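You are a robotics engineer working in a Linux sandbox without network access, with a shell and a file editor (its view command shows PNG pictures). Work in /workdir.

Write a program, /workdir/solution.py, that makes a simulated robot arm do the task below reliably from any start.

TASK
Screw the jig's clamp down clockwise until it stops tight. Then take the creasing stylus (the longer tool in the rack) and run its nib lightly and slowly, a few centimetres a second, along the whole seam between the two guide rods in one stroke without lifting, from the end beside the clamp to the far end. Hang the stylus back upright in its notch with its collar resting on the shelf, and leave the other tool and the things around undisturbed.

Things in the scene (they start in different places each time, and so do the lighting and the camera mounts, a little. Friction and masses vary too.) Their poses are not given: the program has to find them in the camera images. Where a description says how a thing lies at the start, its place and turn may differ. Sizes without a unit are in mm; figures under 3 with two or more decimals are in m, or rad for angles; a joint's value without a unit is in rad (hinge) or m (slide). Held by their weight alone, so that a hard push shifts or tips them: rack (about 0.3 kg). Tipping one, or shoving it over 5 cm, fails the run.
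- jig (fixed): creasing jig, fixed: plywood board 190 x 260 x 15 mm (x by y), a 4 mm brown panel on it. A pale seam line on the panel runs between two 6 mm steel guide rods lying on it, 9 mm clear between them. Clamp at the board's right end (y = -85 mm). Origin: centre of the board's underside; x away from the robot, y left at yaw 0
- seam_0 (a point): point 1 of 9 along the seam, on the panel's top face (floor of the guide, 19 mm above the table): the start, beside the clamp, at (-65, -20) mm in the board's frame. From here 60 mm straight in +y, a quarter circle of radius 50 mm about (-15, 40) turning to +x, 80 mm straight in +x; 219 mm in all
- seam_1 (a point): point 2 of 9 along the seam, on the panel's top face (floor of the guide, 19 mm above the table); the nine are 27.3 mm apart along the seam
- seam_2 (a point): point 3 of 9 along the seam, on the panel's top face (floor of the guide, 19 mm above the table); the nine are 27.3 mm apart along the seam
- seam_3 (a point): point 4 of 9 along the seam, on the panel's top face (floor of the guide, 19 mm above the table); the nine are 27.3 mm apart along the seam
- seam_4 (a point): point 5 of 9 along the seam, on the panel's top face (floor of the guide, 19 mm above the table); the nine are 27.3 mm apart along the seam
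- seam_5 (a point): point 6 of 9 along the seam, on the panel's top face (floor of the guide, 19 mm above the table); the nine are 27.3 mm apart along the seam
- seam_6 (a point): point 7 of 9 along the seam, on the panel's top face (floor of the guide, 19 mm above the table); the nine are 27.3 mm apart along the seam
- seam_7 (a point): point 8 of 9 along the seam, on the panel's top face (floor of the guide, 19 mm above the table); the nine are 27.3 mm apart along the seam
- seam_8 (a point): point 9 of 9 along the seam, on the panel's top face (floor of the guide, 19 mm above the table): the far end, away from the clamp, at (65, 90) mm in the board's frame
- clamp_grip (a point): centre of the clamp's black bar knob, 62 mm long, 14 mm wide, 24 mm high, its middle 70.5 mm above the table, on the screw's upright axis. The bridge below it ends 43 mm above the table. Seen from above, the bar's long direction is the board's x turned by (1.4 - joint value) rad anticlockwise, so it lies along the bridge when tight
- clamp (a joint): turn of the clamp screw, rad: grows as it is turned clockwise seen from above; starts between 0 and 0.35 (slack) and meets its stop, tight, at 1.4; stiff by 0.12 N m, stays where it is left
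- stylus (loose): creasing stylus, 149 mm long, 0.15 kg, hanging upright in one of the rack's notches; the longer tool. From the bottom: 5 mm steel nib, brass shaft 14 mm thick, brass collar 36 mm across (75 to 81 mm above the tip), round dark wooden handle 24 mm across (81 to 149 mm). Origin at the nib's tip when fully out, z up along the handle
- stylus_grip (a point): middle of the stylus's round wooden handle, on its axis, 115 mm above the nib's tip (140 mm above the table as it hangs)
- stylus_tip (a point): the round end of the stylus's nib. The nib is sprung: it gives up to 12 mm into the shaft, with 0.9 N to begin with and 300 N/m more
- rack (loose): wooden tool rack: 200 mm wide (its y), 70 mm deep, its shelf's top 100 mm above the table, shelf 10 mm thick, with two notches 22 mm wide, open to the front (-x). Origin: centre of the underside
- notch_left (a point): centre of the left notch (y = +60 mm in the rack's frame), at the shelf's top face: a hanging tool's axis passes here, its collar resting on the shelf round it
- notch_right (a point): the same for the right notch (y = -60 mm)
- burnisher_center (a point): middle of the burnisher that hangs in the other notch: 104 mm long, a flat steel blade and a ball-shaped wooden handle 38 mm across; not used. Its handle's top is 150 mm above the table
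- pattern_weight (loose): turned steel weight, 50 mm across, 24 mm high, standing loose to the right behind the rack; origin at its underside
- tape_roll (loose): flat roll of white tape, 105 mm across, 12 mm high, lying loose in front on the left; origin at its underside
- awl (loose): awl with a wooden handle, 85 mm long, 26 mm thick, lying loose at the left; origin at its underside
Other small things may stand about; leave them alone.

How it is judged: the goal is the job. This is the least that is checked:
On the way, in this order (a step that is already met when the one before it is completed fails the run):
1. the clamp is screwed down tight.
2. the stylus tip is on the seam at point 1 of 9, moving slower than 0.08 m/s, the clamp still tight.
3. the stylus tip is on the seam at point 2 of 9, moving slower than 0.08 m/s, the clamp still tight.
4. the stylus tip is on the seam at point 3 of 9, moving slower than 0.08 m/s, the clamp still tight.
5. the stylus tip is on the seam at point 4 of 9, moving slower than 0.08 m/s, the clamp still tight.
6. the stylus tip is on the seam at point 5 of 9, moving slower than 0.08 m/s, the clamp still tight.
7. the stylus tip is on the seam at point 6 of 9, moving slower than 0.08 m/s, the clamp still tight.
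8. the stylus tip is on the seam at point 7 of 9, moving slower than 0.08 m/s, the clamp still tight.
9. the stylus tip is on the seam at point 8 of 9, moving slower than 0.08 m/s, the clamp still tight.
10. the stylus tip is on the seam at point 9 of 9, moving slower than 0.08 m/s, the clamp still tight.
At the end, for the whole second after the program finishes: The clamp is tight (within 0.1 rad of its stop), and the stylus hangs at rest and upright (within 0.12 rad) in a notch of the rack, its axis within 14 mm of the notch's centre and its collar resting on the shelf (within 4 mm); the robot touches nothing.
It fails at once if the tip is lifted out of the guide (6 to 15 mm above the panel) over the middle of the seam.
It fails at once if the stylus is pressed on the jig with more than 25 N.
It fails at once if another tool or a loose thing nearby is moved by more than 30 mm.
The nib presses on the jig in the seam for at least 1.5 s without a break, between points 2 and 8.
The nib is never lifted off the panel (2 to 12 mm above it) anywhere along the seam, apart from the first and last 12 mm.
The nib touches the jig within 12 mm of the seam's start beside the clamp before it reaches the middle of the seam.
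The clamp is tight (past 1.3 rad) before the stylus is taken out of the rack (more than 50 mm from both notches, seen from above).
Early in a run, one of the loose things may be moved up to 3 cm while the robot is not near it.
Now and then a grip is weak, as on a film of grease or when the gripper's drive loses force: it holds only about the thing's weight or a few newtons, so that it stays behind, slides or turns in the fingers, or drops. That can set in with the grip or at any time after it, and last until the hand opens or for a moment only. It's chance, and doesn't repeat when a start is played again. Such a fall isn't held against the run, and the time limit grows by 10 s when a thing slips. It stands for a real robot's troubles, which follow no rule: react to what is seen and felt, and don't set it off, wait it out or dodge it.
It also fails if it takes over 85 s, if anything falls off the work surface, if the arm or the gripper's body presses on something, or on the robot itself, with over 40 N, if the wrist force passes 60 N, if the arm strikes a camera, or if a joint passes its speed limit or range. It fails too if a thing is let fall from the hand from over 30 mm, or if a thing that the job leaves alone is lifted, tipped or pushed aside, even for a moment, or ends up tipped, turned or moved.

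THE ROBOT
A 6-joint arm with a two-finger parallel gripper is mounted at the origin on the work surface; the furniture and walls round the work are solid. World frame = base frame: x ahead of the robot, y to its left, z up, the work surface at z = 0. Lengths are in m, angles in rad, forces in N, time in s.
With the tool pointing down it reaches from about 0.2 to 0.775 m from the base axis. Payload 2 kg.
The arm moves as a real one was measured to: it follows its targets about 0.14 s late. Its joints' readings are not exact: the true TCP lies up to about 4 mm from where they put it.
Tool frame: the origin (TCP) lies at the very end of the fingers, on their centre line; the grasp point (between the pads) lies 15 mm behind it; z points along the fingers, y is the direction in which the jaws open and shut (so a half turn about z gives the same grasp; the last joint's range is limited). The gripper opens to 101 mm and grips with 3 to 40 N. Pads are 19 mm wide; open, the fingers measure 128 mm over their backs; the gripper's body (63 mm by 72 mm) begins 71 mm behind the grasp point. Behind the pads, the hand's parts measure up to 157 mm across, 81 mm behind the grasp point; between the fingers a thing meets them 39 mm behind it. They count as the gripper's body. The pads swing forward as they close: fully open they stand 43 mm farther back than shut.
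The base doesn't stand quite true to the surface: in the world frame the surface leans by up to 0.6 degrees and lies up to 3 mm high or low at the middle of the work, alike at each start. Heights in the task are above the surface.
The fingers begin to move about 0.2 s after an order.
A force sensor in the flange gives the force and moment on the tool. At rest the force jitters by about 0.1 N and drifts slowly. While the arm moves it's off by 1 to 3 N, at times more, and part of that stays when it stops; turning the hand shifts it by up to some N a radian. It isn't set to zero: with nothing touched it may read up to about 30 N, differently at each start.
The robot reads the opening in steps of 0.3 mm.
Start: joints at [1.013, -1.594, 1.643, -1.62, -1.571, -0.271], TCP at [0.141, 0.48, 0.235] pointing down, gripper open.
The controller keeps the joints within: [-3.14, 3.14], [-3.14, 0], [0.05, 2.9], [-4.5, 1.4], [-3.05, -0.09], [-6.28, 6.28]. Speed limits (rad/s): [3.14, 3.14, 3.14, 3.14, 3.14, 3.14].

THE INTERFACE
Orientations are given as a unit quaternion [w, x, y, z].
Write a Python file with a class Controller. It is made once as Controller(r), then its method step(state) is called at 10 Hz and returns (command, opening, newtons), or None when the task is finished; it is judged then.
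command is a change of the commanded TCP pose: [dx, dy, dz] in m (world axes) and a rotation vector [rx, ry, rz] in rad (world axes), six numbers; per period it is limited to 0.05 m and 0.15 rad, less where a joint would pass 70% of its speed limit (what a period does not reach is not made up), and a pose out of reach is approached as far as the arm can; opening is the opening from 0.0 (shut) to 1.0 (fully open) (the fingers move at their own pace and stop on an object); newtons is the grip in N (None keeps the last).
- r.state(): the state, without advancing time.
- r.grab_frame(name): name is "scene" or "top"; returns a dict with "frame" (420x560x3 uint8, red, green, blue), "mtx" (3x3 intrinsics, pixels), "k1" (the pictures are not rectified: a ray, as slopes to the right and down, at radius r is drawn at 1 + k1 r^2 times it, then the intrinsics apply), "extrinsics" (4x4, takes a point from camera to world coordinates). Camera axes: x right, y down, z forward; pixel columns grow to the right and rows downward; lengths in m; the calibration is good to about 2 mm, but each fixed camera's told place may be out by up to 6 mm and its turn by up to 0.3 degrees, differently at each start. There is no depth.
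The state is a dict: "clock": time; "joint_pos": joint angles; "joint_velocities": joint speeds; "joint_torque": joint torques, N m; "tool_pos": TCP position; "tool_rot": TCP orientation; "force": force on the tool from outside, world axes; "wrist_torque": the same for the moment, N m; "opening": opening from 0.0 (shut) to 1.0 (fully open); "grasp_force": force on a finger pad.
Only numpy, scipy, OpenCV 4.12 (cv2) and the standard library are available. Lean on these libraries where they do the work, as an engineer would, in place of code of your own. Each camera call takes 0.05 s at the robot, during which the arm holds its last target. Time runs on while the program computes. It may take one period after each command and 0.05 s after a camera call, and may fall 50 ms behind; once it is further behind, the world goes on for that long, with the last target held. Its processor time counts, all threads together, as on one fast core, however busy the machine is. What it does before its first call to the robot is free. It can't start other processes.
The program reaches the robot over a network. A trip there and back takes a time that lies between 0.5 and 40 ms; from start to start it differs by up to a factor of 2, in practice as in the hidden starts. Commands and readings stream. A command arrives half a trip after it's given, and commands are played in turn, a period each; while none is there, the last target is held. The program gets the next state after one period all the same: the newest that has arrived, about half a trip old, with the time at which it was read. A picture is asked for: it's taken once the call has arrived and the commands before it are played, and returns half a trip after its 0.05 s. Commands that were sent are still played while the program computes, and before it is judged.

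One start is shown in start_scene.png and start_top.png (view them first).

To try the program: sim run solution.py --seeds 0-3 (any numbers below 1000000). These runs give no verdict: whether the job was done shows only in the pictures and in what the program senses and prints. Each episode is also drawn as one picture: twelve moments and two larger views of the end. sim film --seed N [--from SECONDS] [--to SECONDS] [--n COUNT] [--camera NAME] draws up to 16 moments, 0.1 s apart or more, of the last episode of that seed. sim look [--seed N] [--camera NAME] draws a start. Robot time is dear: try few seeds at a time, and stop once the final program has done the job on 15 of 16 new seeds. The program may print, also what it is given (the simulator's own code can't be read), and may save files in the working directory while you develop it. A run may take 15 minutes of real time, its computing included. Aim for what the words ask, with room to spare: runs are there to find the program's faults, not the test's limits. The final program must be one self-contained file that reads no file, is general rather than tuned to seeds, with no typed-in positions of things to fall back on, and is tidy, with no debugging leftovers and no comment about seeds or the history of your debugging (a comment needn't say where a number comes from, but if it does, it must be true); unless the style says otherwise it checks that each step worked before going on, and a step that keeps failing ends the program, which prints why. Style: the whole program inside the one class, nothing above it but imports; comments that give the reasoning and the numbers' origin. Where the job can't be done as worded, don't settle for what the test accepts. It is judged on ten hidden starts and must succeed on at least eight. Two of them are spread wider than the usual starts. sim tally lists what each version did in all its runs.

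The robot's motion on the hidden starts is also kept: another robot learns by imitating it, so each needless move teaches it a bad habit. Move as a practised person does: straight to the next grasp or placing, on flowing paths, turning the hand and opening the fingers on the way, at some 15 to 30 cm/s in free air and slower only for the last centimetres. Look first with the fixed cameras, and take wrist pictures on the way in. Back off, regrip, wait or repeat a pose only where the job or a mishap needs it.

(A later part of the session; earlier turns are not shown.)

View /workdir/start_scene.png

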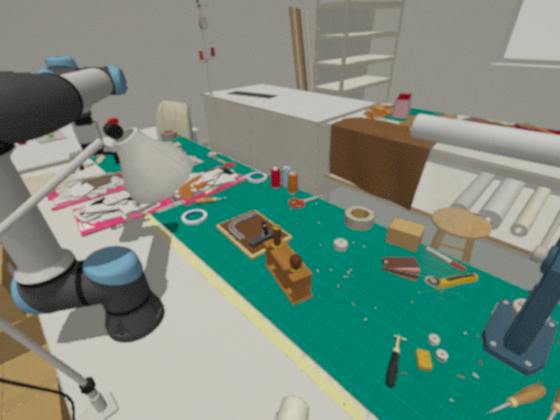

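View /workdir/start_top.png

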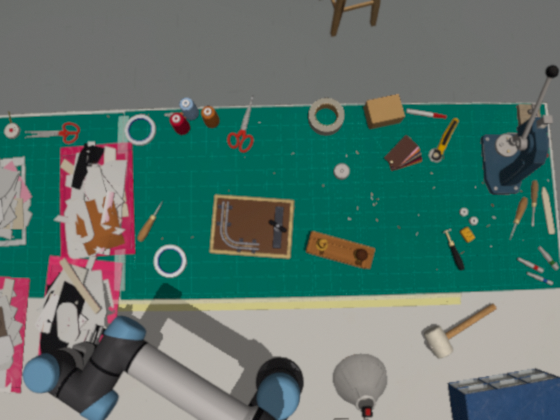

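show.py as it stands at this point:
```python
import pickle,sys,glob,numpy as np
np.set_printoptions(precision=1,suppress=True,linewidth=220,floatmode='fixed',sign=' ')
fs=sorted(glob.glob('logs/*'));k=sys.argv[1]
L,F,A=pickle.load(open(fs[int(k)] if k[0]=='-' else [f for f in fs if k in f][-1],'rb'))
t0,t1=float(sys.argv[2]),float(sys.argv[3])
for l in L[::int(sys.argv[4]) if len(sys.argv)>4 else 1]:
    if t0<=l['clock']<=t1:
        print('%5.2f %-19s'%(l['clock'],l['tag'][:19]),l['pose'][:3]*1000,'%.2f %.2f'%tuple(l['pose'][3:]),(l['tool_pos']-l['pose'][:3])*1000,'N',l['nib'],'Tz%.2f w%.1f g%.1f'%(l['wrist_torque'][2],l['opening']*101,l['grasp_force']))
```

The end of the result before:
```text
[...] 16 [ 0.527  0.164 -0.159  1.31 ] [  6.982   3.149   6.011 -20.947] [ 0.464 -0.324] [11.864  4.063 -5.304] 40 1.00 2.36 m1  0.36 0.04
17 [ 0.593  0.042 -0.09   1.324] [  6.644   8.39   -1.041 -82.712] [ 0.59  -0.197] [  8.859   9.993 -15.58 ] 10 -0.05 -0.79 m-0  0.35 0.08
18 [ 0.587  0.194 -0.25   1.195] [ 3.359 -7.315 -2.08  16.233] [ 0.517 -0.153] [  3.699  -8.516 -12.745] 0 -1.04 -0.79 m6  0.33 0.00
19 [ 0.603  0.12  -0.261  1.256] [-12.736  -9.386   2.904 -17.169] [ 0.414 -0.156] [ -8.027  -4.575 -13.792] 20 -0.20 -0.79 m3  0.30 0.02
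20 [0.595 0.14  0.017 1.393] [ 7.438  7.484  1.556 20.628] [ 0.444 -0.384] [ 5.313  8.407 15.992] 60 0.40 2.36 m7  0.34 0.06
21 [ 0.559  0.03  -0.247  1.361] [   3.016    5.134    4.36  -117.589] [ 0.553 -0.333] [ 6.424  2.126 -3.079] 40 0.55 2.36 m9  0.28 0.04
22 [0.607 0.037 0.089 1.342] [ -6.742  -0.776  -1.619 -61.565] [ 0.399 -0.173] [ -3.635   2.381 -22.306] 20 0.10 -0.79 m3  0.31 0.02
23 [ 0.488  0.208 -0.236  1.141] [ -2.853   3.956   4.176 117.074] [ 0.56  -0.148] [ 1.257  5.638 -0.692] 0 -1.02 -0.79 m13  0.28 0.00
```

```bash
cd /workdir; cat solution.py wrap.py > dev.py; sim run dev.py --seeds 3,5,9,14 || sim run dev.py --seeds 3-6
```

```text
seed 3: ran (35.87 s, 0.36 s of it while the program computed)
  peaks (forces smoothed over 0.04 s; joint_speed as a share of its limit): {'wrist_N': 12.98, 'joint_speed': 0.42}
  printed:
    1799214557_4867.pk [0.487 0.114 0.052 1.17 ] [ 0.572 -0.396 -0.264] -0.06
    plan t5.6 tilt 40 rack 0.70 jig 2.41 margin 5 knob-top [1.777 3.824] moved [-0.     0.011 -0.148]
    contact tip z 15.4 [-0.27  -0.163  2.165] tare [ 0.044 -0.369 -0.299] g 43.775311580425296
    walls [ 4.813 -1.954] centre 1.4295278975636965
    end off [ 2.093  0.108 -5.643]
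    walls [ 4.77  -1.823] centre 1.4737810248444818
seed 5: ran (35.63 s, 0.37 s of it while the program computed)
  peaks (forces smoothed over 0.04 s; joint_speed as a share of its limit): {'wrist_N': 17.08, 'joint_speed': 0.44}
  printed:
    1799214559_5395.pk [ 0.54   0.186 -0.131  1.236] [ 0.463 -0.337 -0.327] -0.06
    plan t5.7 tilt 60 rack 1.00 jig 2.22 margin -2 knob-top [ 2.777 -0.857] moved [-0.87   0.096  7.08 ]
    contact tip z 13.2 [-0.757 -0.045  1.794] tare [-0.034 -0.828 -0.692] g 35.772186128015164
    walls [ 5.128 -0.85 ] centre 2.139023462236142
    end off [ 1.517 -0.138 -9.218]
    walls [ 5.042 -1.953] centre 1.5441473383724034
seed 9: ran (33.14 s, 0.25 s of it while the program computed)
  peaks (forces smoothed over 0.04 s; joint_speed as a share of its limit): {'wrist_N': 25.46, 'joint_speed': 0.34}
  printed:
    1799214558_5194.pk [0.519 0.15  0.173 1.274] [ 0.51  -0.321  0.129] 0.06
    plan t5.7 tilt 20 rack 0.85 jig -0.61 margin 0 knob-top [-5.893 -3.332] moved [-0.049 -0.037  0.001]
    contact tip z 13.2 [-0.157 -0.087  2.044] tare [-0.416  0.209 -1.276] g 35.775432249647565
    walls [ 2.374 -4.252] centre -0.9392542785910771
    end off [ 2.065  0.36  -7.355]
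    walls [ 1.895 -4.75 ] centre -1.4277191096147601
seed 14: ran (31.82 s, 0.25 s of it while the program computed)
  peaks (forces smoothed over 0.04 s; joint_speed as a share of its limit): {'wrist_N': 31.77, 'joint_speed': 0.31}
  printed:
    1799214558_5441.pk [0.544 0.14  0.22  1.127] [ 0.626 -0.243  0.011] 0.06
    plan t6.1 tilt 0 rack -0.57 jig -0.57 margin 1 knob-top [ 2.968 -7.817] moved [ 0.007 -0.063 -3.6  ]
    contact tip z 13.2 [-0.171 -0.145  2.343] tare [-0.033 -0.047 -1.165] g 35.73813484195853
    walls [ 1.676 -5.472] centre -1.897924586783177
    end off [ 2.045  0.458 -6.378]
    walls [ 1.771 -4.881] centre -1.5549426924707999
seed 3 drawn, picture: /workdir/pics/film_33_3.png
seed 5 drawn, picture: /workdir/pics/film_33_5.png
seed 9 drawn, picture: /workdir/pics/film_33_9.png
seed 14 drawn, picture: /workdir/pics/film_33_14.png
4 run
```

View /workdir/pics/film_33_5.png

```bash
cd /workdir; python3 show.py _5395 2.5 16 ; python3 show.py _5395 19 40 3; python3 show.py _5441 2.5 6.5; sim tally | tail -3
```

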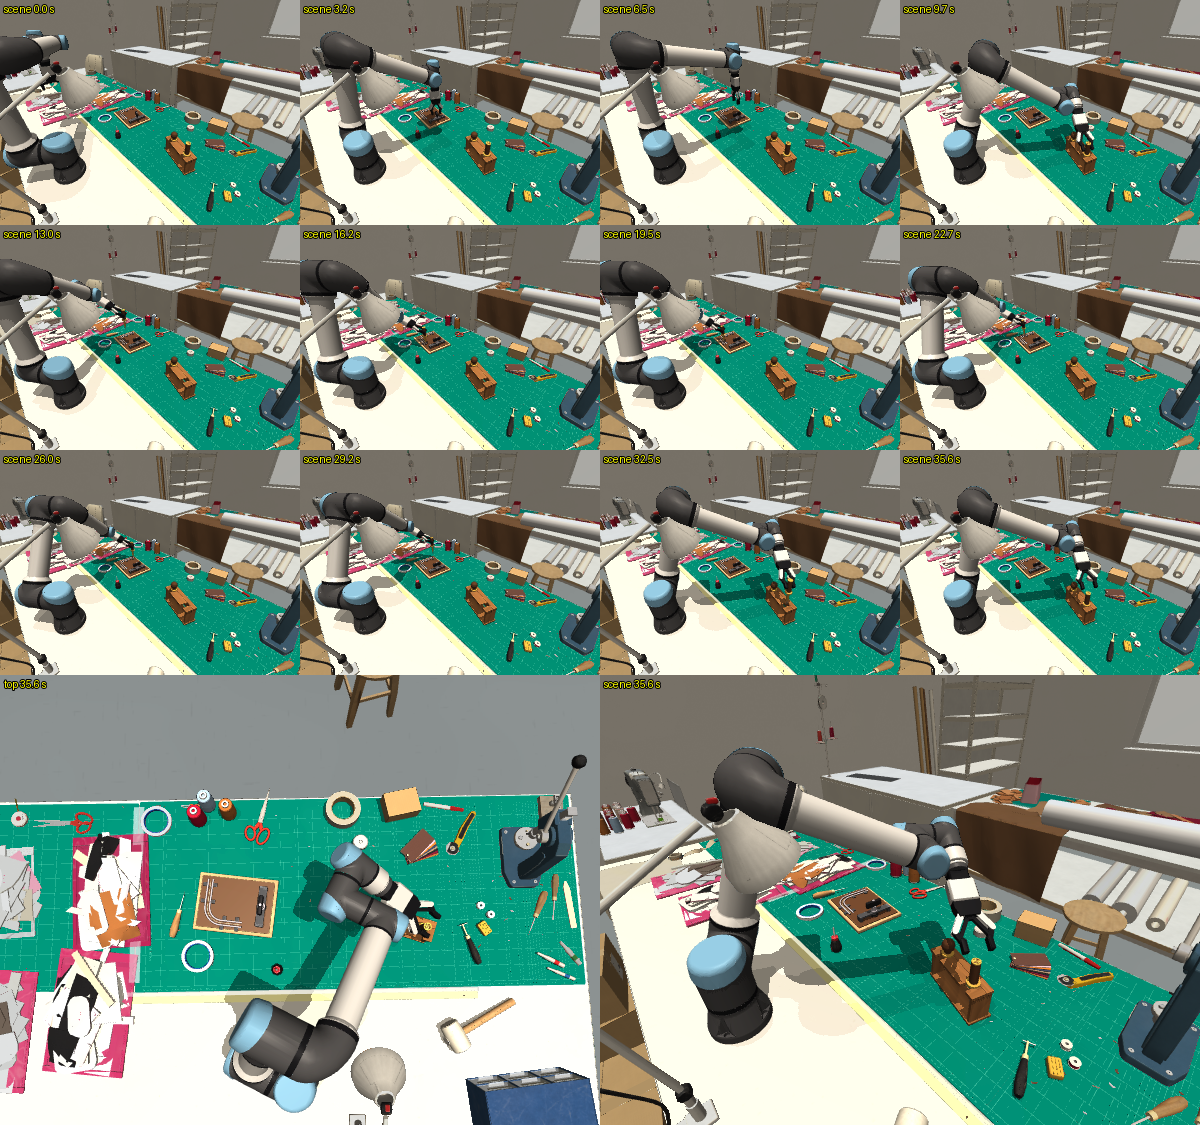

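```text
 2.59 run/tighten_c/glide [ 527.2  102.8  116.7] 1.11 -0.00 [-17.9  18.5  25.0] N [ 0.0  0.0  0.0] Tz0.25 w45.5 g0.0
 2.69 run/tighten_c/glide [ 528.4  101.6   97.9] 1.10 -0.00 [-6.7  7.1 26.7] N [ 0.0  0.0  0.0] Tz0.24 w45.5 g0.0
 2.79 run/tighten_c/glide [ 528.4  101.6   84.6] 1.10 -0.00 [-1.7  1.9 21.3] N [ 0.0  0.0  0.0] Tz0.24 w45.5 g0.0
 2.89 run/tighten_c/glide [ 528.4  101.6   75.3] 1.10 -0.00 [-0.4  0.4 15.6] N [ 0.0  0.0  0.0] Tz0.27 w45.5 g0.0
 2.99 run/tighten_c/glide [ 528.4  101.6   68.8] 1.10 -0.00 [-0.2  0.1 11.0] N [ 0.0  0.0  0.0] Tz0.26 w45.5 g0.0
 3.09 run/tighten_c/glide [ 528.4  101.6   67.0] 1.10 -0.00 [-0.1  0.0  5.4] N [ 0.0  0.0  0.0] Tz0.22 w45.5 g0.0
 3.19 run/tighten_c/wait  [ 528.4  101.6   67.0] 1.10 -0.00 [-0.1  0.0  1.6] N [ 0.0  0.0  0.0] Tz0.29 w45.5 g0.0
 3.29 run/tighten_c/wait  [ 528.4  101.6   67.0] 1.10 -0.00 [-0.1 -0.0  0.4] N [ 0.0  0.0  0.0] Tz0.28 w45.5 g0.0
 3.39 run/tighten_c/wait  [ 528.4  101.6   67.0] 1.10 -0.00 [-0.0  0.0  0.1] N [ 0.0  0.0  0.0] Tz0.28 w35.1 g0.0
 3.49 run/tighten_c       [ 528.4  101.6   67.1] 1.10 -0.00 [ 0.0 -0.0 -0.1] N [ 0.0  0.0  0.0] Tz0.27 w22.5 g0.0
 3.59 run/tighten_c       [ 528.4  101.6   67.0] 1.10 -0.00 [ 1.2 -0.6  0.5] N [ 0.0  0.0  0.0] Tz0.24 w16.5 g5.7
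 3.69 run/tighten_c       [ 529.6  101.0   67.5] 1.10 -0.00 [ 0.9 -0.5  0.5] N [ 0.0  0.0  0.0] Tz0.22 w12.6 g30.0
 3.79 run/tighten_c       [ 530.5  100.5   68.0] 1.06 -0.00 [ 0.2 -0.1  0.1] N [ 0.0  0.0  0.0] Tz0.40 w12.6 g30.1
 3.89 run/tighten_c       [ 530.7  100.4   68.1] 0.98 -0.00 [ 0.2 -0.1  0.1] N [ 0.0  0.0  0.0] Tz0.37 w12.6 g30.1
 3.99 run/tighten_c       [ 530.9  100.3   68.1] 0.88 -0.00 [ 0.1 -0.1  0.0] N [ 0.0  0.0  0.0] Tz0.39 w12.6 g30.1
 4.09 run/tighten_c       [ 531.0  100.3   68.2] 0.78 -0.00 [ 0.1 -0.0  0.0] N [ 0.0  0.0  0.0] Tz0.39 w12.6 g30.2
 4.19 run/tighten_c       [ 531.1  100.2   68.2] 0.68 -0.00 [ 0.1  0.0  0.0] N [ 0.0  0.0  0.0] Tz0.40 w12.6 g30.3
 4.29 run/tighten_c       [ 531.2  100.2   68.2] 0.58 -0.00 [ 0.0  0.0 -0.0] N [ 0.0  0.0  0.0] Tz0.39 w12.6 g30.3
 4.39 run/tighten_c       [ 531.2  100.3   68.2] 0.48 -0.00 [ 0.0  0.0  0.0] N [ 0.0  0.0  0.0] Tz0.36 w12.6 g30.3
 4.49 run/tighten_c       [ 531.2  100.3   68.2] 0.38 -0.00 [ 0.0  0.0 -0.0] N [ 0.0  0.0  0.0] Tz0.32 w12.6 g30.3
 4.59 run/tighten_c       [ 531.2  100.3   68.2] 0.28 -0.00 [ 0.0  0.0 -0.0] N [ 0.0  0.0  0.0] Tz0.35 w12.6 g30.4
 4.69 run/tighten_c       [ 531.2  100.3   68.2] 0.18 -0.00 [ 0.0  0.0  0.0] N [ 0.0  0.0  0.0] Tz0.27 w12.6 g30.4
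 4.79 run/tighten_c       [ 531.2  100.3   68.2] 0.08 -0.00 [ 0.0  0.0  0.0] N [ 0.0  0.0  0.0] Tz0.23 w12.6 g30.4
 4.89 run/tighten_c       [ 531.3  100.4   68.2] -0.01 -0.00 [-0.0  0.0 -0.0] N [ 0.0  0.0  0.0] Tz0.21 w12.6 g30.4
 4.99 run/tighten_c       [ 531.3  100.4   68.2] -0.07 -0.00 [ 0.0  0.0 -0.0] N [ 0.0  0.0  0.0] Tz0.17 w12.6 g30.4
 5.09 run/tighten_c       [ 531.3  100.4   68.2] -0.11 -0.00 [ 0.0  0.0 -0.0] N [ 0.0  0.0  0.0] Tz0.12 w12.6 g30.4
 5.19 run/tighten_c       [ 531.3  100.4   68.2] -0.13 -0.00 [ 0.0  0.0  0.0] N [ 0.0  0.0  0.0] Tz0.10 w12.6 g30.4
 5.29 run/tighten_c       [ 531.3  100.5   68.2] -0.15 -0.00 [ 0.0 -0.0 -0.0] N [ 0.0  0.0  0.0] Tz0.08 w12.6 g30.4
 5.39 run/tighten_c       [ 531.3  100.4   68.2] -0.17 -0.00 [ 0.0  0.0  0.0] N [ 0.0  0.0  0.0] Tz0.34 w12.6 g30.6
 5.49 run/tighten_c       [ 531.3  100.4   68.2] -0.19 -0.00 [ 0.0  0.0  0.0] N [ 0.0  0.0  0.0] Tz0.67 w12.6 g32.6
 5.59 run/tighten_c       [ 531.3  100.5   68.2] -0.21 -0.00 [-0.0 -0.0  0.0] N [ 0.0  0.0  0.0] Tz0.90 w12.6 g36.6
 5.69 run/tighten_c       [ 531.3  100.5   68.2] -0.21 -0.00 [ 0.0 -0.0  0.0] N [ 0.0  0.0  0.0] Tz1.01 w12.6 g40.7
 5.94 run/take_styl/glide [ 531.3  100.5   74.2] -0.21 -0.00 [-0.1  0.0 -5.5] N [ 1.4 -0.2 -5.1] Tz-0.08 w29.4 g0.0
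 6.04 run/take_styl/glide [ 531.3  100.5   86.2] -0.21 -0.00 [ -0.2  -0.0 -13.3] N [ 1.9 -0.2 -6.9] Tz-0.13 w41.9 g0.0
 6.14 run/take_styl/glide [ 531.3  100.5  104.2] -0.21 -0.00 [ -0.1  -0.0 -21.6] N [ 1.9 -0.1 -6.9] Tz-0.09 w50.3 g0.0
 6.24 run/take_styl/glide [ 531.3  100.5  128.2] -0.21 -0.00 [  0.0  -0.0 -30.0] N [ 1.7 -0.2 -6.4] Tz-0.12 w50.6 g0.0
 6.34 run/take_styl/glide [ 531.3  100.5  156.2] -0.21 -0.00 [  0.3  -0.0 -36.7] N [ 1.0 -0.1 -4.2] Tz-0.12 w50.6 g0.0
 6.44 run/take_styl/glide [ 530.6   96.5  183.4] -0.20 0.01 [  1.2   3.5 -38.1] N [-0.3  0.4  0.9] Tz-0.12 w50.6 g0.0
 6.54 run/take_styl/glide [ 527.5   79.8  199.7] -0.16 0.04 [  3.7  16.6 -28.3] N [-2.6  1.5 10.9] Tz-0.06 w50.6 g0.0
 6.64 run/take_styl/glide [ 523.6   58.4  202.3] -0.11 0.09 [  5.5  26.0 -11.6] N [-3.6  1.2 15.5] Tz-0.09 w50.6 g0.0
 6.74 run/take_styl/glide [ 519.7   36.9  203.4] -0.06 0.13 [ 6.0 29.1 -4.3] N [-1.7  0.5  6.9] Tz-0.06 w50.6 g0.0
 6.84 run/take_styl/glide [ 515.8   15.4  204.6] -0.01 0.18 [ 6.0 29.8 -2.4] N [-0.7  0.2  2.4] Tz-0.03 w50.6 g0.0
 6.94 run/take_styl/glide [511.8  -6.1 205.8] 0.04 0.22 [ 6.0 30.0 -1.9] N [-0.5  0.1  1.1] Tz-0.02 w50.6 g0.0
 7.04 run/take_styl/glide [507.9 -27.6 206.9] 0.10 0.26 [ 5.9 30.0 -1.8] N [-0.5  0.0  0.7] Tz0.03 w50.6 g0.0
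 7.14 run/take_styl/glide [504.0 -49.1 208.1] 0.15 0.31 [ 5.9 30.1 -1.8] N [-0.5 -0.0  0.4] Tz0.07 w50.6 g0.0
 7.24 run/take_styl/glide [500.0 -70.6 209.3] 0.20 0.35 [ 5.8 30.1 -1.8] N [-0.5 -0.1  0.2] Tz0.15 w50.6 g0.0
 7.34 run/take_styl/glide [496.1 -92.1 210.4] 0.25 0.40 [ 5.8 30.1 -1.8] N [-0.6 -0.1  0.1] Tz0.13 w50.6 g0.0
 7.44 run/take_styl/glide [ 492.2 -113.6  211.6] 0.30 0.44 [ 5.7 30.1 -1.9] N [-0.6 -0.2  0.0] Tz0.16 w50.6 g0.0
 7.54 run/take_styl/glide [ 488.3 -135.1  212.8] 0.35 0.49 [ 5.6 30.1 -1.9] N [-0.7 -0.2 -0.1] Tz0.19 w50.6 g0.0
 7.64 run/take_styl/glide [ 484.3 -156.7  213.9] 0.40 0.53 [ 5.6 30.1 -1.9] N [-0.7 -0.4 -0.2] Tz0.18 w50.6 g0.0
 7.74 run/take_styl/glide [ 480.4 -178.2  215.1] 0.45 0.57 [ 5.6 30.1 -1.9] N [-0.8 -0.4 -0.2] Tz0.21 w50.6 g0.0
 7.84 run/take_styl/glide [ 476.5 -199.7  216.3] 0.51 0.62 [ 5.5 30.1 -1.9] N [-0.8 -0.4 -0.2] Tz0.28 w50.6 g0.0
 7.94 run/take_styl/glide [ 472.5 -221.2  217.4] 0.56 0.66 [ 5.5 30.1 -1.9] N [-0.9 -0.5  0.1] Tz0.23 w50.6 g0.0
 8.04 run/take_styl/glide [ 468.6 -242.7  218.6] 0.61 0.71 [ 5.5 30.1 -2.0] N [-1.0 -0.6 -0.4] Tz0.25 w50.6 g0.0
 8.14 run/take_styl/glide [ 464.7 -264.2  219.8] 0.66 0.75 [ 5.5 30.0 -2.0] N [-1.0 -0.6  0.1] Tz0.29 w50.6 g0.0
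 8.24 run/take_styl/glide [ 460.7 -285.7  220.9] 0.71 0.80 [ 5.6 30.0 -2.0] N [-1.0 -0.6  0.2] Tz0.27 w50.6 g0.0
 8.34 run/take_styl/glide [ 456.8 -307.2  222.1] 0.76 0.84 [ 5.7 29.9 -2.1] N [-1.0 -0.5  0.5] Tz0.29 w50.6 g0.0
 8.44 run/take_styl/glide [ 452.9 -328.7  223.3] 0.81 0.89 [ 5.8 29.8 -2.1] N [-1.1 -0.4  0.8] Tz0.27 w50.6 g0.0
 8.54 run/take_styl/glide [ 448.9 -350.2  224.4] 0.86 0.93 [ 5.9 29.7 -2.2] N [-1.1 -0.2  1.2] Tz0.26 w50.6 g0.0
 8.64 run/take_styl/glide [ 445.0 -371.7  225.6] 0.92 0.97 [ 6.2 29.6 -2.3] N [-1.3  0.1  1.7] Tz0.34 w50.6 g0.0
 8.74 run/take_styl/glide [ 441.1 -392.9  222.4] 0.97 1.02 [  6.5  29.1   1.6] N [-1.2  2.1  5.1] Tz0.29 w50.6 g0.0
 8.84 run/take_styl/glide [ 438.8 -405.8  201.3] 1.00 1.04 [  5.5  21.4  19.5] N [-0.7  3.9 10.1] Tz0.33 w50.6 g0.0
 8.94 run/take_styl/glide [ 438.6 -407.0  178.2] 1.00 1.05 [  2.7   7.9  28.3] N [-0.8 -5.9 -1.6] Tz0.31 w50.6 g0.0
 9.04 run/take_styl/glide [ 438.6 -407.0  162.0] 1.00 1.05 [  0.9   2.1  24.8] N [-1.1 -6.6 -5.1] Tz0.26 w50.6 g0.0
 9.14 run/take_styl/glide [ 438.6 -407.0  150.6] 1.00 1.05 [  0.3   0.5  18.6] N [-1.1 -4.9 -4.2] Tz0.34 w50.6 g0.0
 9.24 run/take_styl/glide [ 438.6 -407.0  142.7] 1.00 1.05 [  0.1   0.1  13.4] N [-1.0 -3.7 -2.9] Tz0.31 w50.6 g0.0
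 9.34 run/take_styl/glide [ 438.6 -407.0  137.5] 1.00 1.05 [ 0.0  0.0  9.2] N [-0.9 -2.9 -1.9] Tz0.30 w50.6 g0.0
 9.44 run/take_styl       [ 438.6 -407.0  137.5] 1.00 1.05 [-0.0  0.0  3.0] N [-1.1 -4.0 -3.3] Tz0.29 w50.6 g0.0
 9.54 run/take_styl       [ 438.6 -407.0  137.5] 1.00 1.05 [-0.1  0.0  0.7] N [-0.9 -1.9 -0.7] Tz0.33 w50.6 g0.0
 9.64 run/take_styl       [ 438.6 -407.0  137.5] 1.00 1.05 [-0.0 -0.0  0.1] N [-0.9 -1.1  0.3] Tz0.30 w40.1 g0.0
 9.74 run/take_styl       [ 438.6 -407.0  137.5] 1.00 1.05 [-0.0 -0.0  0.0] N [-0.8 -1.0  0.5] Tz0.31 w27.6 g0.0
 9.84 run/take_styl       [ 438.6 -407.0  137.5] 1.00 1.05 [ 0.0 -0.1  0.2] N [-0.9 -0.5  2.4] Tz0.24 w22.2 g35.8
 9.94 run/take_styl       [ 438.6 -407.0  137.5] 1.00 1.05 [ 0.0 -0.1  0.2] N [-1.0 -0.6  2.3] Tz0.24 w22.2 g35.8
10.04 run/carry_to_/glide [ 438.6 -407.0  143.5] 1.00 1.05 [-0.0  0.0 -5.5] N [-1.0 -3.5 -5.2] Tz0.30 w22.2 g35.7
10.14 run/carry_to_/glide [ 438.6 -407.0  155.5] 1.00 1.05 [ -0.1   0.2 -13.6] N [-1.2 -4.6 -6.3] Tz0.32 w22.2 g35.7
10.24 run/carry_to_/glide [ 438.6 -407.0  173.5] 1.00 1.05 [ -0.1   0.1 -21.9] N [-1.2 -4.6 -6.3] Tz0.29 w22.2 g35.7
10.34 run/carry_to_/glide [ 438.6 -407.0  197.5] 1.00 1.05 [  0.0   0.1 -30.4] N [-1.2 -4.4 -6.0] Tz0.29 w22.2 g35.7
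10.44 run/carry_to_/glide [ 438.6 -407.0  225.5] 1.00 1.05 [  0.2  -0.0 -37.0] N [-1.2 -3.1 -4.5] Tz0.28 w22.2 g35.7
10.54 run/carry_to_/glide [ 438.6 -407.0  253.5] 1.00 1.05 [  0.4  -0.1 -39.2] N [-1.1 -0.9 -1.5] Tz0.36 w22.2 g35.7
10.64 run/carry_to_/glide [ 438.8 -404.2  281.1] 1.01 1.05 [  0.4  -2.7 -39.3] N [-1.3 -1.8 -1.8] Tz0.34 w22.2 g35.7
10.74 run/carry_to_/glide [ 440.3 -386.1  299.0] 1.05 1.05 [ -0.9 -17.8 -30.2] N [-2.0 -6.3 -3.4] Tz0.44 w22.2 g35.7
10.84 run/carry_to_/glide [ 442.3 -361.0  300.1] 1.10 1.05 [ -1.9 -30.0 -11.1] N [-1.3 -0.4  3.5] Tz0.40 w22.2 g35.7
10.94 run/carry_to_/glide [ 444.3 -335.8  298.7] 1.15 1.05 [ -2.2 -34.0  -1.6] N [-0.9  0.6  1.9] Tz0.36 w22.2 g35.7
11.04 run/carry_to_/glide [ 446.3 -310.6  297.4] 1.21 1.05 [ -2.3 -34.9   1.0] N [-0.8 -0.3 -0.2] Tz0.32 w22.2 g35.7
11.14 run/carry_to_/glide [ 448.3 -285.4  296.1] 1.26 1.05 [ -2.3 -35.1   1.6] N [-0.6 -0.6 -0.8] Tz0.27 w22.2 g35.7
11.24 run/carry_to_/glide [ 450.3 -260.2  294.7] 1.32 1.05 [ -2.3 -35.1   1.7] N [-0.6 -0.7 -0.9] Tz0.28 w22.2 g35.7
11.34 run/carry_to_/glide [ 452.3 -235.0  293.4] 1.37 1.05 [ -2.3 -35.1   1.7] N [-0.6 -0.6 -0.8] Tz0.19 w22.2 g35.7
11.44 run/carry_to_/glide [ 454.4 -209.8  292.1] 1.43 1.05 [ -2.3 -35.2   1.7] N [-0.6 -0.6 -0.7] Tz0.22 w22.2 g35.7
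11.54 run/carry_to_/glide [ 456.4 -184.6  290.7] 1.48 1.05 [ -2.3 -35.2   1.7] N [-0.7 -0.5 -0.6] Tz0.23 w22.2 g35.7
11.64 run/carry_to_/glide [ 458.4 -159.5  289.4] 1.53 1.05 [ -2.3 -35.2   1.7] N [-0.7 -0.4 -0.5] Tz0.11 w22.2 g35.7
11.74 run/carry_to_/glide [ 460.4 -134.3  288.1] 1.59 1.05 [ -2.3 -35.2   1.7] N [-0.8 -0.3 -0.3] Tz0.11 w22.2 g35.7
11.84 run/carry_to_/glide [ 462.4 -109.1  286.7] 1.64 1.05 [ -2.3 -35.2   1.7] N [-0.9 -0.2 -0.1] Tz0.09 w22.2 g35.7
11.94 run/carry_to_/glide [464.4 -83.9 285.4] 1.70 1.05 [ -2.3 -35.3   1.7] N [-1.0 -0.1 -0.0] Tz0.05 w22.2 g35.7
12.04 run/carry_to_/glide [466.4 -58.7 284.1] 1.75 1.05 [ -2.4 -35.3   1.6] N [-1.1 -0.1  0.1] Tz0.02 w22.2 g35.7
12.14 run/carry_to_/glide [468.5 -33.5 282.7] 1.81 1.05 [ -2.4 -35.3   1.6] N [-1.1 -0.0  0.2] Tz-0.05 w22.2 g35.7
12.24 run/carry_to_/glide [470.5  -8.3 281.4] 1.86 1.05 [ -2.4 -35.4   1.7] N [-1.2 -0.0  0.2] Tz-0.06 w22.2 g35.7
12.34 run/carry_to_/glide [ 472.5   16.9  280.1] 1.92 1.05 [ -2.4 -35.4   1.7] N [-1.2  0.0  0.3] Tz-0.13 w22.2 g35.7
12.44 run/carry_to_/glide [ 474.5   42.1  278.7] 1.97 1.05 [ -2.4 -35.4   1.6] N [-1.3  0.0  0.4] Tz-0.11 w22.2 g35.7
12.54 run/carry_to_/glide [ 476.5   67.3  277.4] 2.03 1.05 [ -2.4 -35.5   1.6] N [-1.4  0.0  0.5] Tz-0.19 w22.2 g35.7
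12.64 run/carry_to_/glide [ 478.5   92.5  276.1] 2.08 1.05 [ -2.4 -35.5   1.7] N [-1.3 -0.1  0.4] Tz-0.13 w22.2 g35.7
12.74 run/carry_to_/glide [ 480.6  117.7  274.7] 2.13 1.05 [ -2.4 -35.5   1.7] N [-1.4 -0.1  0.4] Tz-0.26 w22.2 g35.7
12.84 run/carry_to_/glide [ 482.5  142.2  269.6] 2.19 1.05 [ -2.3 -34.9   5.1] N [-3.3  1.2  3.0] Tz-0.29 w22.2 g35.7
12.94 run/carry_to_/glide [ 483.8  157.8  248.6] 2.22 1.05 [ -1.6 -26.4  21.1] N [-10.6   6.6  12.6] Tz-0.26 w22.2 g35.7
13.04 run/carry_to_/glide [ 483.9  159.7  220.8] 2.22 1.05 [ -0.3 -10.4  33.6] N [-9.4  6.7 10.8] Tz-0.26 w22.2 g35.7
13.14 run/carry_to_/glide [ 483.9  159.7  198.5] 2.22 1.05 [ 0.2 -2.6 32.4] N [-0.9  0.5 -0.1] Tz-0.32 w22.2 g35.7
13.24 run/carry_to_/glide [ 483.9  159.7  182.9] 2.22 1.05 [ 0.2 -0.4 25.1] N [ 3.4 -2.4 -5.4] Tz-0.34 w22.2 g35.7
13.34 run/carry_to_/glide [ 483.9  159.7  172.0] 2.22 1.05 [ 0.1 -0.0 18.1] N [ 3.8 -2.8 -5.6] Tz-0.37 w22.2 g35.7
13.44 run/carry_to_/glide [ 483.9  159.7  164.3] 2.22 1.05 [-0.0  0.0 12.7] N [ 3.1 -2.5 -4.6] Tz-0.39 w22.2 g35.7
13.54 run/carry_to_/glide [ 483.9  159.7  159.0] 2.22 1.05 [-0.1  0.0  8.9] N [ 2.4 -2.0 -3.7] Tz-0.38 w22.2 g35.7
13.64 run/carry_to_/glide [ 483.9  159.7  156.5] 2.22 1.05 [-0.1 -0.0  5.0] N [ 2.5 -2.1 -3.8] Tz-0.35 w22.2 g35.7
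13.74 run/touch_dow       [ 483.9  159.7  156.5] 2.22 1.05 [-0.1 -0.0  1.4] N [ 2.4 -2.1 -3.8] Tz-0.39 w22.2 g35.7
13.97 run/touch_dow/touch [ 483.9  159.7  156.5] 2.22 1.05 [-0.1  0.0 -0.2] N [ 0.1 -0.9 -0.8] Tz-0.31 w22.2 g35.7
14.07 run/touch_dow/touch [ 483.9  159.7  156.5] 2.22 1.05 [-0.1  0.0 -0.2] N [-0.0 -0.8 -0.7] Tz-0.32 w22.2 g35.7
14.17 run/touch_dow/touch [ 483.9  159.7  154.3] 2.22 1.05 [-0.1  0.0  1.8] N [-1.4 -0.1  1.0] Tz-0.33 w22.2 g35.7
14.27 run/touch_dow/touch [ 483.9  159.7  152.1] 2.22 1.05 [-0.1  0.0  2.6] N [-0.5 -0.6 -0.1] Tz-0.32 w22.2 g35.7
14.37 run/touch_dow/touch [ 483.9  159.7  149.9] 2.22 1.05 [-0.1  0.0  2.8] N [-0.1 -0.8 -0.5] Tz-0.37 w22.2 g35.7
14.47 run/touch_dow/touch [ 483.9  159.7  147.7] 2.22 1.05 [-0.1  0.0  2.8] N [-0.0 -0.8 -0.7] Tz-0.39 w22.2 g35.7
14.57 run/touch_dow/touch [ 483.9  159.7  145.5] 2.22 1.05 [-0.1  0.0  2.8] N [-0.0 -0.8 -0.7] Tz-0.40 w22.2 g35.7
14.67 run/touch_dow/touch [ 483.9  159.7  143.3] 2.22 1.05 [-0.1  0.0  2.8] N [ 0.0 -0.8 -0.7] Tz-0.39 w22.2 g35.7
14.77 run/touch_dow/touch [ 483.9  159.7  141.1] 2.22 1.05 [-0.1  0.0  2.8] N [-0.0 -0.8 -0.7] Tz-0.42 w22.2 g35.7
14.87 run/touch_dow/touch [ 483.9  159.7  138.9] 2.22 1.05 [-0.1  0.0  2.8] N [-0.0 -0.8 -0.7] Tz-0.36 w22.2 g35.7
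14.97 run/touch_dow/touch [ 483.9  159.7  136.7] 2.22 1.05 [-0.1  0.0  2.8] N [-0.1 -0.8 -0.7] Tz-0.40 w22.2 g35.7
15.07 run/touch_dow/touch [ 483.9  159.7  134.5] 2.22 1.05 [-0.1  0.0  2.8] N [-0.1 -0.8 -0.7] Tz-0.40 w22.2 g35.7
15.17 run/touch_dow/touch [ 483.9  159.7  132.3] 2.22 1.05 [-0.1  0.0  2.8] N [-0.1 -0.8 -0.7] Tz-0.38 w22.2 g35.7
15.27 run/touch_dow/touch [ 483.9  159.7  130.1] 2.22 1.05 [-0.1  0.0  2.8] N [-0.0 -0.8 -0.7] Tz-0.39 w22.2 g35.7
15.37 run/touch_dow/touch [ 483.9  159.7  127.9] 2.22 1.05 [-0.1  0.0  2.8] N [-0.5 -0.8 -0.4] Tz-0.44 w22.2 g35.7
15.47 run/touch_dow/touch [ 483.9  159.7  125.7] 2.22 1.05 [-0.1  0.0  2.8] N [-0.6 -0.9  0.1] Tz-0.53 w22.2 g35.7
15.57 run/touch_dow/touch [ 483.9  159.7  125.7] 2.22 1.05 [-0.1 -0.0  0.9] N [ 0.6 -1.4 -0.7] Tz-0.48 w22.2 g35.7
15.67 run/touch_dow/touch [ 483.9  159.7  125.7] 2.22 1.05 [-0.1 -0.0  0.2] N [-0.4 -1.0  0.6] Tz-0.53 w22.2 g35.8
15.77 run/touch_dow/touch [ 483.9  159.7  125.7] 2.22 1.05 [-0.1 -0.0 -0.0] N [-0.8 -0.9  1.1] Tz-0.56 w22.2 g35.8
15.99 run/stroke/probe    [ 483.3  159.8  125.7] 2.22 1.05 [ 0.5 -0.1 -0.1] N [-0.2 -0.9  0.8] Tz-0.48 w22.2 g35.8
19.19 run/stroke/stroke   [ 486.5  181.5  124.9] 2.22 1.05 [-0.7 -5.0  0.0] N [-1.0 -1.4  1.4] Tz-0.75 w22.2 g35.8
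19.49 run/stroke/stroke   [ 487.8  192.0  124.8] 2.22 1.05 [-0.6 -4.9  0.0] N [-0.9 -1.4  1.4] Tz-0.66 w22.2 g35.8
19.79 run/stroke/stroke   [ 489.1  202.4  124.6] 2.22 1.05 [-0.7 -4.9  0.0] N [-0.8 -1.5  1.4] Tz-0.62 w22.2 g35.8
20.09 run/stroke/stroke   [ 490.5  212.8  124.5] 2.22 1.05 [-0.7 -4.9  0.0] N [-0.8 -1.5  1.4] Tz-0.68 w22.2 g35.8
20.39 run/stroke/stroke   [ 491.9  223.2  124.3] 2.22 1.05 [-0.7 -4.9  0.0] N [-0.8 -1.5  1.5] Tz-0.68 w22.2 g35.8
20.69 run/stroke/stroke   [ 494.8  233.3  124.3] 2.22 1.05 [-1.6 -4.7 -0.0] N [-1.2 -1.3  1.6] Tz-0.74 w22.2 g35.8
20.99 run/stroke/stroke   [ 499.6  242.6  124.3] 2.22 1.05 [-2.5 -4.3 -0.1] N [-1.5 -1.2  1.6] Tz-0.77 w22.2 g35.7
21.29 run/stroke/stroke   [ 506.3  250.7  124.3] 2.22 1.05 [-3.3 -3.7 -0.1] N [-1.1 -0.8  1.5] Tz-0.59 w22.2 g35.8
21.59 run/stroke/stroke   [ 514.5  257.1  124.1] 2.22 1.05 [-4.0 -2.9  0.0] N [-1.0 -0.7  1.5] Tz-0.59 w22.2 g35.8
21.89 run/stroke/stroke   [ 523.9  261.7  124.0] 2.22 1.05 [-4.5 -2.0  0.0] N [-0.9 -0.7  1.4] Tz-0.54 w22.2 g35.8
22.19 run/stroke/stroke   [ 534.1  264.3  123.9] 2.22 1.05 [-4.9 -1.0  0.1] N [-0.7 -0.6  1.4] Tz-0.50 w22.2 g35.8
22.49 run/stroke/stroke   [ 544.6  264.6  123.7] 2.22 1.05 [-4.9  0.0  0.1] N [-0.5 -0.8  1.4] Tz-0.56 w22.2 g35.8
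22.79 run/stroke/stroke   [ 555.0  263.3  123.5] 2.22 1.05 [-4.9  0.6  0.1] N [-0.4 -0.8  1.3] Tz-0.52 w22.2 g35.8
23.09 run/stroke/stroke   [ 565.4  262.0  123.3] 2.22 1.05 [-4.9  0.7  0.1] N [-0.5 -0.8  1.4] Tz-0.52 w22.2 g35.8
23.39 run/stroke/stroke   [ 575.8  260.6  123.1] 2.22 1.05 [-4.9  0.7  0.1] N [-0.5 -0.8  1.5] Tz-0.55 w22.2 g35.8
23.69 run/stroke/stroke   [ 586.2  259.2  123.0] 2.22 1.05 [-4.9  0.7  0.1] N [-0.5 -0.8  1.5] Tz-0.57 w22.2 g35.8
23.99 run/stroke/stroke   [ 596.6  257.8  122.9] 2.22 1.05 [-4.9  0.7  0.1] N [-0.5 -0.8  1.5] Tz-0.51 w22.2 g35.8
24.29 run/stroke/stroke   [ 607.0  256.4  122.8] 2.22 1.05 [-4.9  0.7  0.1] N [-0.5 -0.8  1.5] Tz-0.54 w22.2 g35.8
24.59 run/stroke/stroke   [ 617.5  255.1  122.7] 2.22 1.05 [-4.9  0.7  0.1] N [-0.5 -0.8  1.5] Tz-0.53 w22.2 g35.8
24.89 run/stroke/stroke   [ 626.3  253.9  122.6] 2.22 1.05 [-3.7  0.5  0.1] N [ 0.2 -0.9  1.0] Tz-0.49 w22.2 g35.8
25.19 run/stroke/stroke/w [ 629.0  253.5  122.3] 2.22 1.05 [-0.6  0.1  0.1] N [ 0.5 -1.1  0.9] Tz-0.42 w22.2 g35.8
25.49 run/stroke/probe    [ 629.2  255.3  122.3] 2.22 1.05 [-0.1 -0.9  0.1] N [-0.1 -1.2  1.6] Tz-0.50 w22.2 g35.8
25.79 run/stroke/probe    [ 629.5  257.1  122.3] 2.22 1.05 [-0.1 -0.9  0.1] N [ 0.0 -1.3  1.6] Tz-0.49 w22.2 g35.8
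26.09 run/stroke/probe    [ 629.7  258.9  122.3] 2.22 1.05 [-0.1 -0.9  0.1] N [ 0.0 -1.3  1.6] Tz-0.48 w22.2 g35.8
26.39 run/stroke/probe    [ 629.6  258.3  122.3] 2.22 1.05 [ 0.2  0.5  0.1] N [-0.1 -2.1  1.6] Tz-0.60 w22.2 g35.8
26.69 run/stroke/probe    [ 629.4  256.5  122.3] 2.22 1.05 [ 0.2  0.8  0.2] N [ 0.4 -0.6  1.7] Tz-0.23 w22.2 g35.8
26.99 run/stroke/probe    [ 629.2  254.7  122.3] 2.22 1.05 [ 0.2  0.9  0.1] N [ 0.2 -0.4  1.6] Tz-0.24 w22.2 g35.8
27.29 run/stroke/probe    [ 628.9  253.0  122.3] 2.22 1.05 [ 0.2  0.9  0.1] N [ 0.1 -0.4  1.7] Tz-0.29 w22.2 g35.8
27.59 run/stroke/probe    [ 628.7  251.2  122.3] 2.22 1.05 [ 0.2  1.0  0.2] N [ 0.8  0.7  1.7] Tz0.08 w22.2 g35.9
27.89 run/stroke/probe/gl [ 628.9  252.6  122.3] 2.22 1.05 [-0.1 -1.0  0.1] N [ 0.3  0.8  1.6] Tz-0.07 w22.2 g35.9
28.19 run/stroke/glide    [ 629.0  253.5  128.3] 2.22 1.05 [-0.0 -0.1 -5.5] N [ 2.2 -1.9 -1.6] Tz-0.37 w22.2 g35.8
28.49 run/stroke/glide    [ 629.0  253.5  150.6] 2.22 1.05 [-0.0  0.0 -8.6] N [-1.1 -0.2  0.7] Tz-0.36 w22.2 g35.7
28.92 run/stroke          [ 629.0  253.5  152.3] 2.22 1.05 [-0.1  0.0 -0.4] N [-0.0 -0.8 -0.8] Tz-0.39 w22.2 g35.7
29.22 run/hang_styl/glide [ 629.0  253.5  188.3] 2.22 1.05 [ -0.1  -0.0 -22.1] N [ 3.1 -2.4 -5.3] Tz-0.36 w22.2 g35.7
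29.52 run/hang_styl/glide [ 625.8  242.5  264.9] 2.20 1.05 [  3.1  10.1 -36.1] N [-0.6  1.3  0.4] Tz-0.23 w22.2 g35.7
29.82 run/hang_styl/glide [ 604.7  169.2  276.3] 2.07 1.05 [10.3 34.5 -3.2] N [-1.9  0.4  1.7] Tz-0.27 w22.2 g35.7
30.12 run/hang_styl/glide [ 583.0   94.2  279.7] 1.93 1.05 [10.5 35.0 -1.8] N [-0.7 -0.7 -0.4] Tz-0.17 w22.2 g35.7
30.42 run/hang_styl/glide [ 561.4   19.1  283.1] 1.79 1.05 [10.5 35.0 -1.8] N [-0.7 -0.7 -0.4] Tz-0.11 w22.2 g35.7
30.72 run/hang_styl/glide [539.8 -56.0 286.6] 1.65 1.05 [10.5 35.0 -1.8] N [-0.7 -0.7 -0.5] Tz0.00 w22.2 g35.7
31.02 run/hang_styl/glide [ 518.1 -131.1  290.0] 1.51 1.05 [10.6 35.1 -1.8] N [-0.7 -0.5 -0.3] Tz0.07 w22.2 g35.7
31.32 run/hang_styl/glide [ 496.5 -206.2  293.4] 1.37 1.05 [10.6 35.2 -1.8] N [-0.7 -0.7 -0.7] Tz0.14 w22.2 g35.7
31.62 run/hang_styl/glide [ 474.8 -281.3  296.8] 1.23 1.05 [10.6 35.2 -1.8] N [-0.7 -0.9 -0.9] Tz0.13 w22.2 g35.7
31.92 run/hang_styl/glide [ 453.2 -356.4  300.2] 1.09 1.05 [10.7 35.3 -1.8] N [-0.7 -1.0 -1.1] Tz0.19 w22.2 g35.7
32.22 run/hang_styl/glide [ 438.6 -407.0  259.2] 1.00 1.05 [  5.0  15.2  30.0] N [-1.8 -3.6  0.9] Tz0.36 w22.2 g35.7
32.52 run/hang_styl/glide [ 438.6 -407.0  181.8] 1.00 1.05 [  0.5   0.1  32.7] N [-1.2 -3.7 -4.9] Tz0.33 w22.2 g35.7
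32.82 run/hang_styl/glide [ 438.6 -407.0  149.0] 1.00 1.05 [  0.0   0.1  12.2] N [-1.0 -3.3 -4.5] Tz0.29 w22.2 g35.7
33.12 run/hang_styl/glide [ 438.6 -407.0  138.5] 1.00 1.05 [-0.1  0.1  3.3] N [-1.0 -2.2 -3.0] Tz0.34 w22.2 g35.7
33.42 run/hang_styl/wait  [ 438.6 -407.0  138.5] 1.00 1.05 [-0.0  0.0 -0.0] N [-0.8 -0.9  0.7] Tz0.32 w32.7 g0.0
33.72 run/hang_styl/glide [ 438.6 -407.0  156.5] 1.00 1.05 [ -0.1   0.0 -13.3] N [-1.2 -4.5 -4.2] Tz0.35 w50.6 g0.0
34.02 run/hang_styl/glide [ 438.6 -407.0  200.3] 1.00 1.05 [  0.2  -0.1 -17.4] N [-0.7  1.6  3.8] Tz0.27 w50.6 g0.0
 2.57 run/tighten_c/glide [ 537.0   87.3  148.1] 1.34 -0.00 [-27.3  27.9   6.3] N [ 0.0  0.0  0.0] Tz-0.05 w45.5 g0.0
 2.67 run/tighten_c/glide [ 555.0   69.4  137.2] 1.35 -0.00 [-25.7  26.4  12.4] N [ 0.0  0.0  0.0] Tz-0.06 w45.5 g0.0
 2.77 run/tighten_c/glide [ 563.9   60.6  114.7] 1.35 -0.00 [-16.6  17.4  25.4] N [ 0.0  0.0  0.0] Tz-0.06 w45.5 g0.0
 2.87 run/tighten_c/glide [ 564.8   59.7   96.5] 1.35 -0.00 [-6.0  6.4 26.2] N [ 0.0  0.0  0.0] Tz-0.07 w45.5 g0.0
 2.97 run/tighten_c/glide [ 564.8   59.7   83.6] 1.35 -0.00 [-1.6  1.6 20.7] N [ 0.0  0.0  0.0] Tz-0.05 w45.5 g0.0
 3.07 run/tighten_c/glide [ 564.8   59.7   74.6] 1.35 -0.00 [-0.4  0.4 15.0] N [ 0.0  0.0  0.0] Tz-0.04 w45.5 g0.0
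 3.17 run/tighten_c/glide [ 564.8   59.7   68.3] 1.35 -0.00 [-0.2  0.1 10.7] N [ 0.0  0.0  0.0] Tz-0.06 w45.5 g0.0
 3.27 run/tighten_c/glide [ 564.8   59.7   67.0] 1.35 -0.00 [-0.1  0.0  4.7] N [ 0.0  0.0  0.0] Tz-0.05 w45.5 g0.0
 3.37 run/tighten_c/wait  [ 564.8   59.7   67.0] 1.35 -0.00 [-0.1 -0.0  1.3] N [ 0.0  0.0  0.0] Tz-0.05 w45.5 g0.0
 3.47 run/tighten_c/wait  [ 564.8   59.7   67.0] 1.35 -0.00 [-0.1 -0.0  0.3] N [ 0.0  0.0  0.0] Tz-0.04 w45.5 g0.0
 3.57 run/tighten_c/wait  [ 564.8   59.7   67.0] 1.35 -0.00 [-0.0 -0.0  0.1] N [ 0.0  0.0  0.0] Tz-0.04 w35.1 g0.0
 3.67 run/tighten_c       [ 564.8   59.7   67.1] 1.35 -0.00 [-0.0 -0.0 -0.1] N [ 0.0  0.0  0.0] Tz-0.05 w22.5 g0.3
 3.77 run/tighten_c       [ 564.8   59.7   67.0] 1.35 -0.00 [ 1.3 -0.3  0.6] N [ 0.0  0.0  0.0] Tz0.07 w18.3 g5.8
 3.87 run/tighten_c       [ 566.1   59.4   67.6] 1.35 -0.00 [ 0.1 -0.0  0.0] N [ 0.0  0.0  0.0] Tz0.04 w18.3 g5.6
 3.97 run/tighten_c       [ 566.2   59.4   67.6] 1.35 -0.00 [ 0.6 -0.2  0.2] N [ 0.0  0.0  0.0] Tz0.04 w16.8 g5.8
 4.07 run/tighten_c       [ 566.8   59.2   67.8] 1.35 -0.00 [ 1.0 -0.2  0.5] N [ 0.0  0.0  0.0] Tz0.23 w12.9 g28.0
 4.17 run/tighten_c       [ 567.9   58.9   68.3] 1.31 -0.00 [ 0.2 -0.0  0.0] N [ 0.0  0.0  0.0] Tz0.19 w12.9 g27.5
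 4.27 run/tighten_c       [ 568.1   58.9   68.4] 1.23 -0.00 [ 0.4 -0.1  0.1] N [ 0.0  0.0  0.0] Tz0.18 w12.9 g27.1
 4.37 run/tighten_c       [ 568.5   58.8   68.4] 1.13 -0.00 [ 0.5 -0.1  0.1] N [ 0.0  0.0  0.0] Tz0.23 w12.9 g27.3
 4.47 run/tighten_c       [ 569.0   58.7   68.5] 1.03 -0.00 [ 0.7 -0.2  0.1] N [ 0.0  0.0  0.0] Tz0.26 w12.9 g27.6
 4.57 run/tighten_c       [ 569.7   58.5   68.5] 0.93 -0.00 [ 0.8 -0.3  0.0] N [ 0.0  0.0  0.0] Tz0.28 w12.9 g27.8
 4.67 run/tighten_c       [ 570.4   58.2   68.6] 0.83 -0.00 [ 0.8 -0.4  0.0] N [ 0.0  0.0  0.0] Tz0.29 w12.9 g27.9
 4.77 run/tighten_c       [ 571.2   57.7   68.6] 0.73 -0.00 [ 0.8 -0.5  0.0] N [ 0.0  0.0  0.0] Tz0.32 w12.9 g27.9
 4.87 run/tighten_c       [ 572.0   57.2   68.6] 0.63 -0.00 [ 0.8 -0.6  0.0] N [ 0.0  0.0  0.0] Tz0.31 w12.9 g27.9
 4.97 run/tighten_c       [ 572.8   56.7   68.6] 0.53 -0.00 [ 0.7 -0.7 -0.0] N [ 0.0  0.0  0.0] Tz0.31 w12.9 g27.9
 5.07 run/tighten_c       [ 573.6   56.0   68.6] 0.43 -0.00 [ 0.7 -0.7 -0.0] N [ 0.0  0.0  0.0] Tz0.31 w12.9 g27.9
 5.17 run/tighten_c       [ 574.3   55.2   68.6] 0.33 -0.00 [ 0.6 -0.8 -0.0] N [ 0.0  0.0  0.0] Tz0.29 w12.9 g27.8
 5.27 run/tighten_c       [ 574.9   54.4   68.6] 0.28 -0.00 [ 0.5 -0.8 -0.0] N [ 0.0  0.0  0.0] Tz0.27 w12.9 g27.6
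 5.37 run/tighten_c       [ 575.4   53.6   68.6] 0.24 -0.00 [ 0.4 -0.7 -0.0] N [ 0.0  0.0  0.0] Tz0.23 w12.9 g27.3
 5.47 run/tighten_c       [ 575.8   52.8   68.6] 0.22 -0.00 [ 0.3 -0.6 -0.0] N [ 0.0  0.0  0.0] Tz0.18 w12.9 g27.0
 5.57 run/tighten_c       [ 576.1   52.3   68.5] 0.20 -0.00 [ 0.2 -0.4 -0.0] N [ 0.0  0.0  0.0] Tz0.16 w12.9 g26.9
 5.67 run/tighten_c       [ 576.3   51.8   68.5] 0.18 -0.00 [ 0.1 -0.3 -0.0] N [ 0.0  0.0  0.0] Tz0.11 w12.9 g26.8
 5.77 run/tighten_c       [ 576.5   51.5   68.5] 0.16 -0.00 [ 0.1 -0.3 -0.0] N [ 0.0  0.0  0.0] Tz0.09 w12.9 g26.8
 5.87 run/tighten_c       [ 576.6   51.2   68.5] 0.14 -0.00 [ 0.1 -0.1 -0.0] N [ 0.0  0.0  0.0] Tz0.36 w12.9 g30.4
 5.97 run/tighten_c       [ 576.7   51.1   68.5] 0.12 -0.00 [ 0.0 -0.1  0.0] N [ 0.0  0.0  0.0] Tz0.62 w12.9 g35.0
 6.07 run/tighten_c       [ 576.7   51.1   68.5] 0.12 -0.00 [ 0.1 -0.1  0.0] N [ 0.0  0.0  0.0] Tz0.85 w12.9 g39.8
 6.23 run/take_styl/glide [ 576.7   51.1   74.5] 0.12 -0.00 [-0.2 -0.1 -5.7] N [ 1.1  0.1 -4.8] Tz-0.09 w18.9 g0.0
 6.33 run/take_styl/glide [ 576.7   51.1   86.5] 0.12 -0.00 [ -0.2   0.0 -13.3] N [ 1.6 -0.3 -6.5] Tz-0.08 w31.8 g0.0
 6.43 run/take_styl/glide [ 576.7   51.1  104.5] 0.12 -0.00 [ -0.1   0.0 -21.6] N [ 1.6 -0.2 -6.7] Tz-0.09 w44.3 g0.0
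version 4, exp2.py: 3 runs, on seeds 2-4; peak wrist force 25 N, highest fall 0 mm, largest shift of a thing to be left alone 0 mm
version 5, dev.py: 4 runs, on seeds 3,5,9,14; peak wrist force 32 N, highest fall 0 mm, largest shift of a thing to be left alone 0 mm
The program as it stands hasn't run.
```

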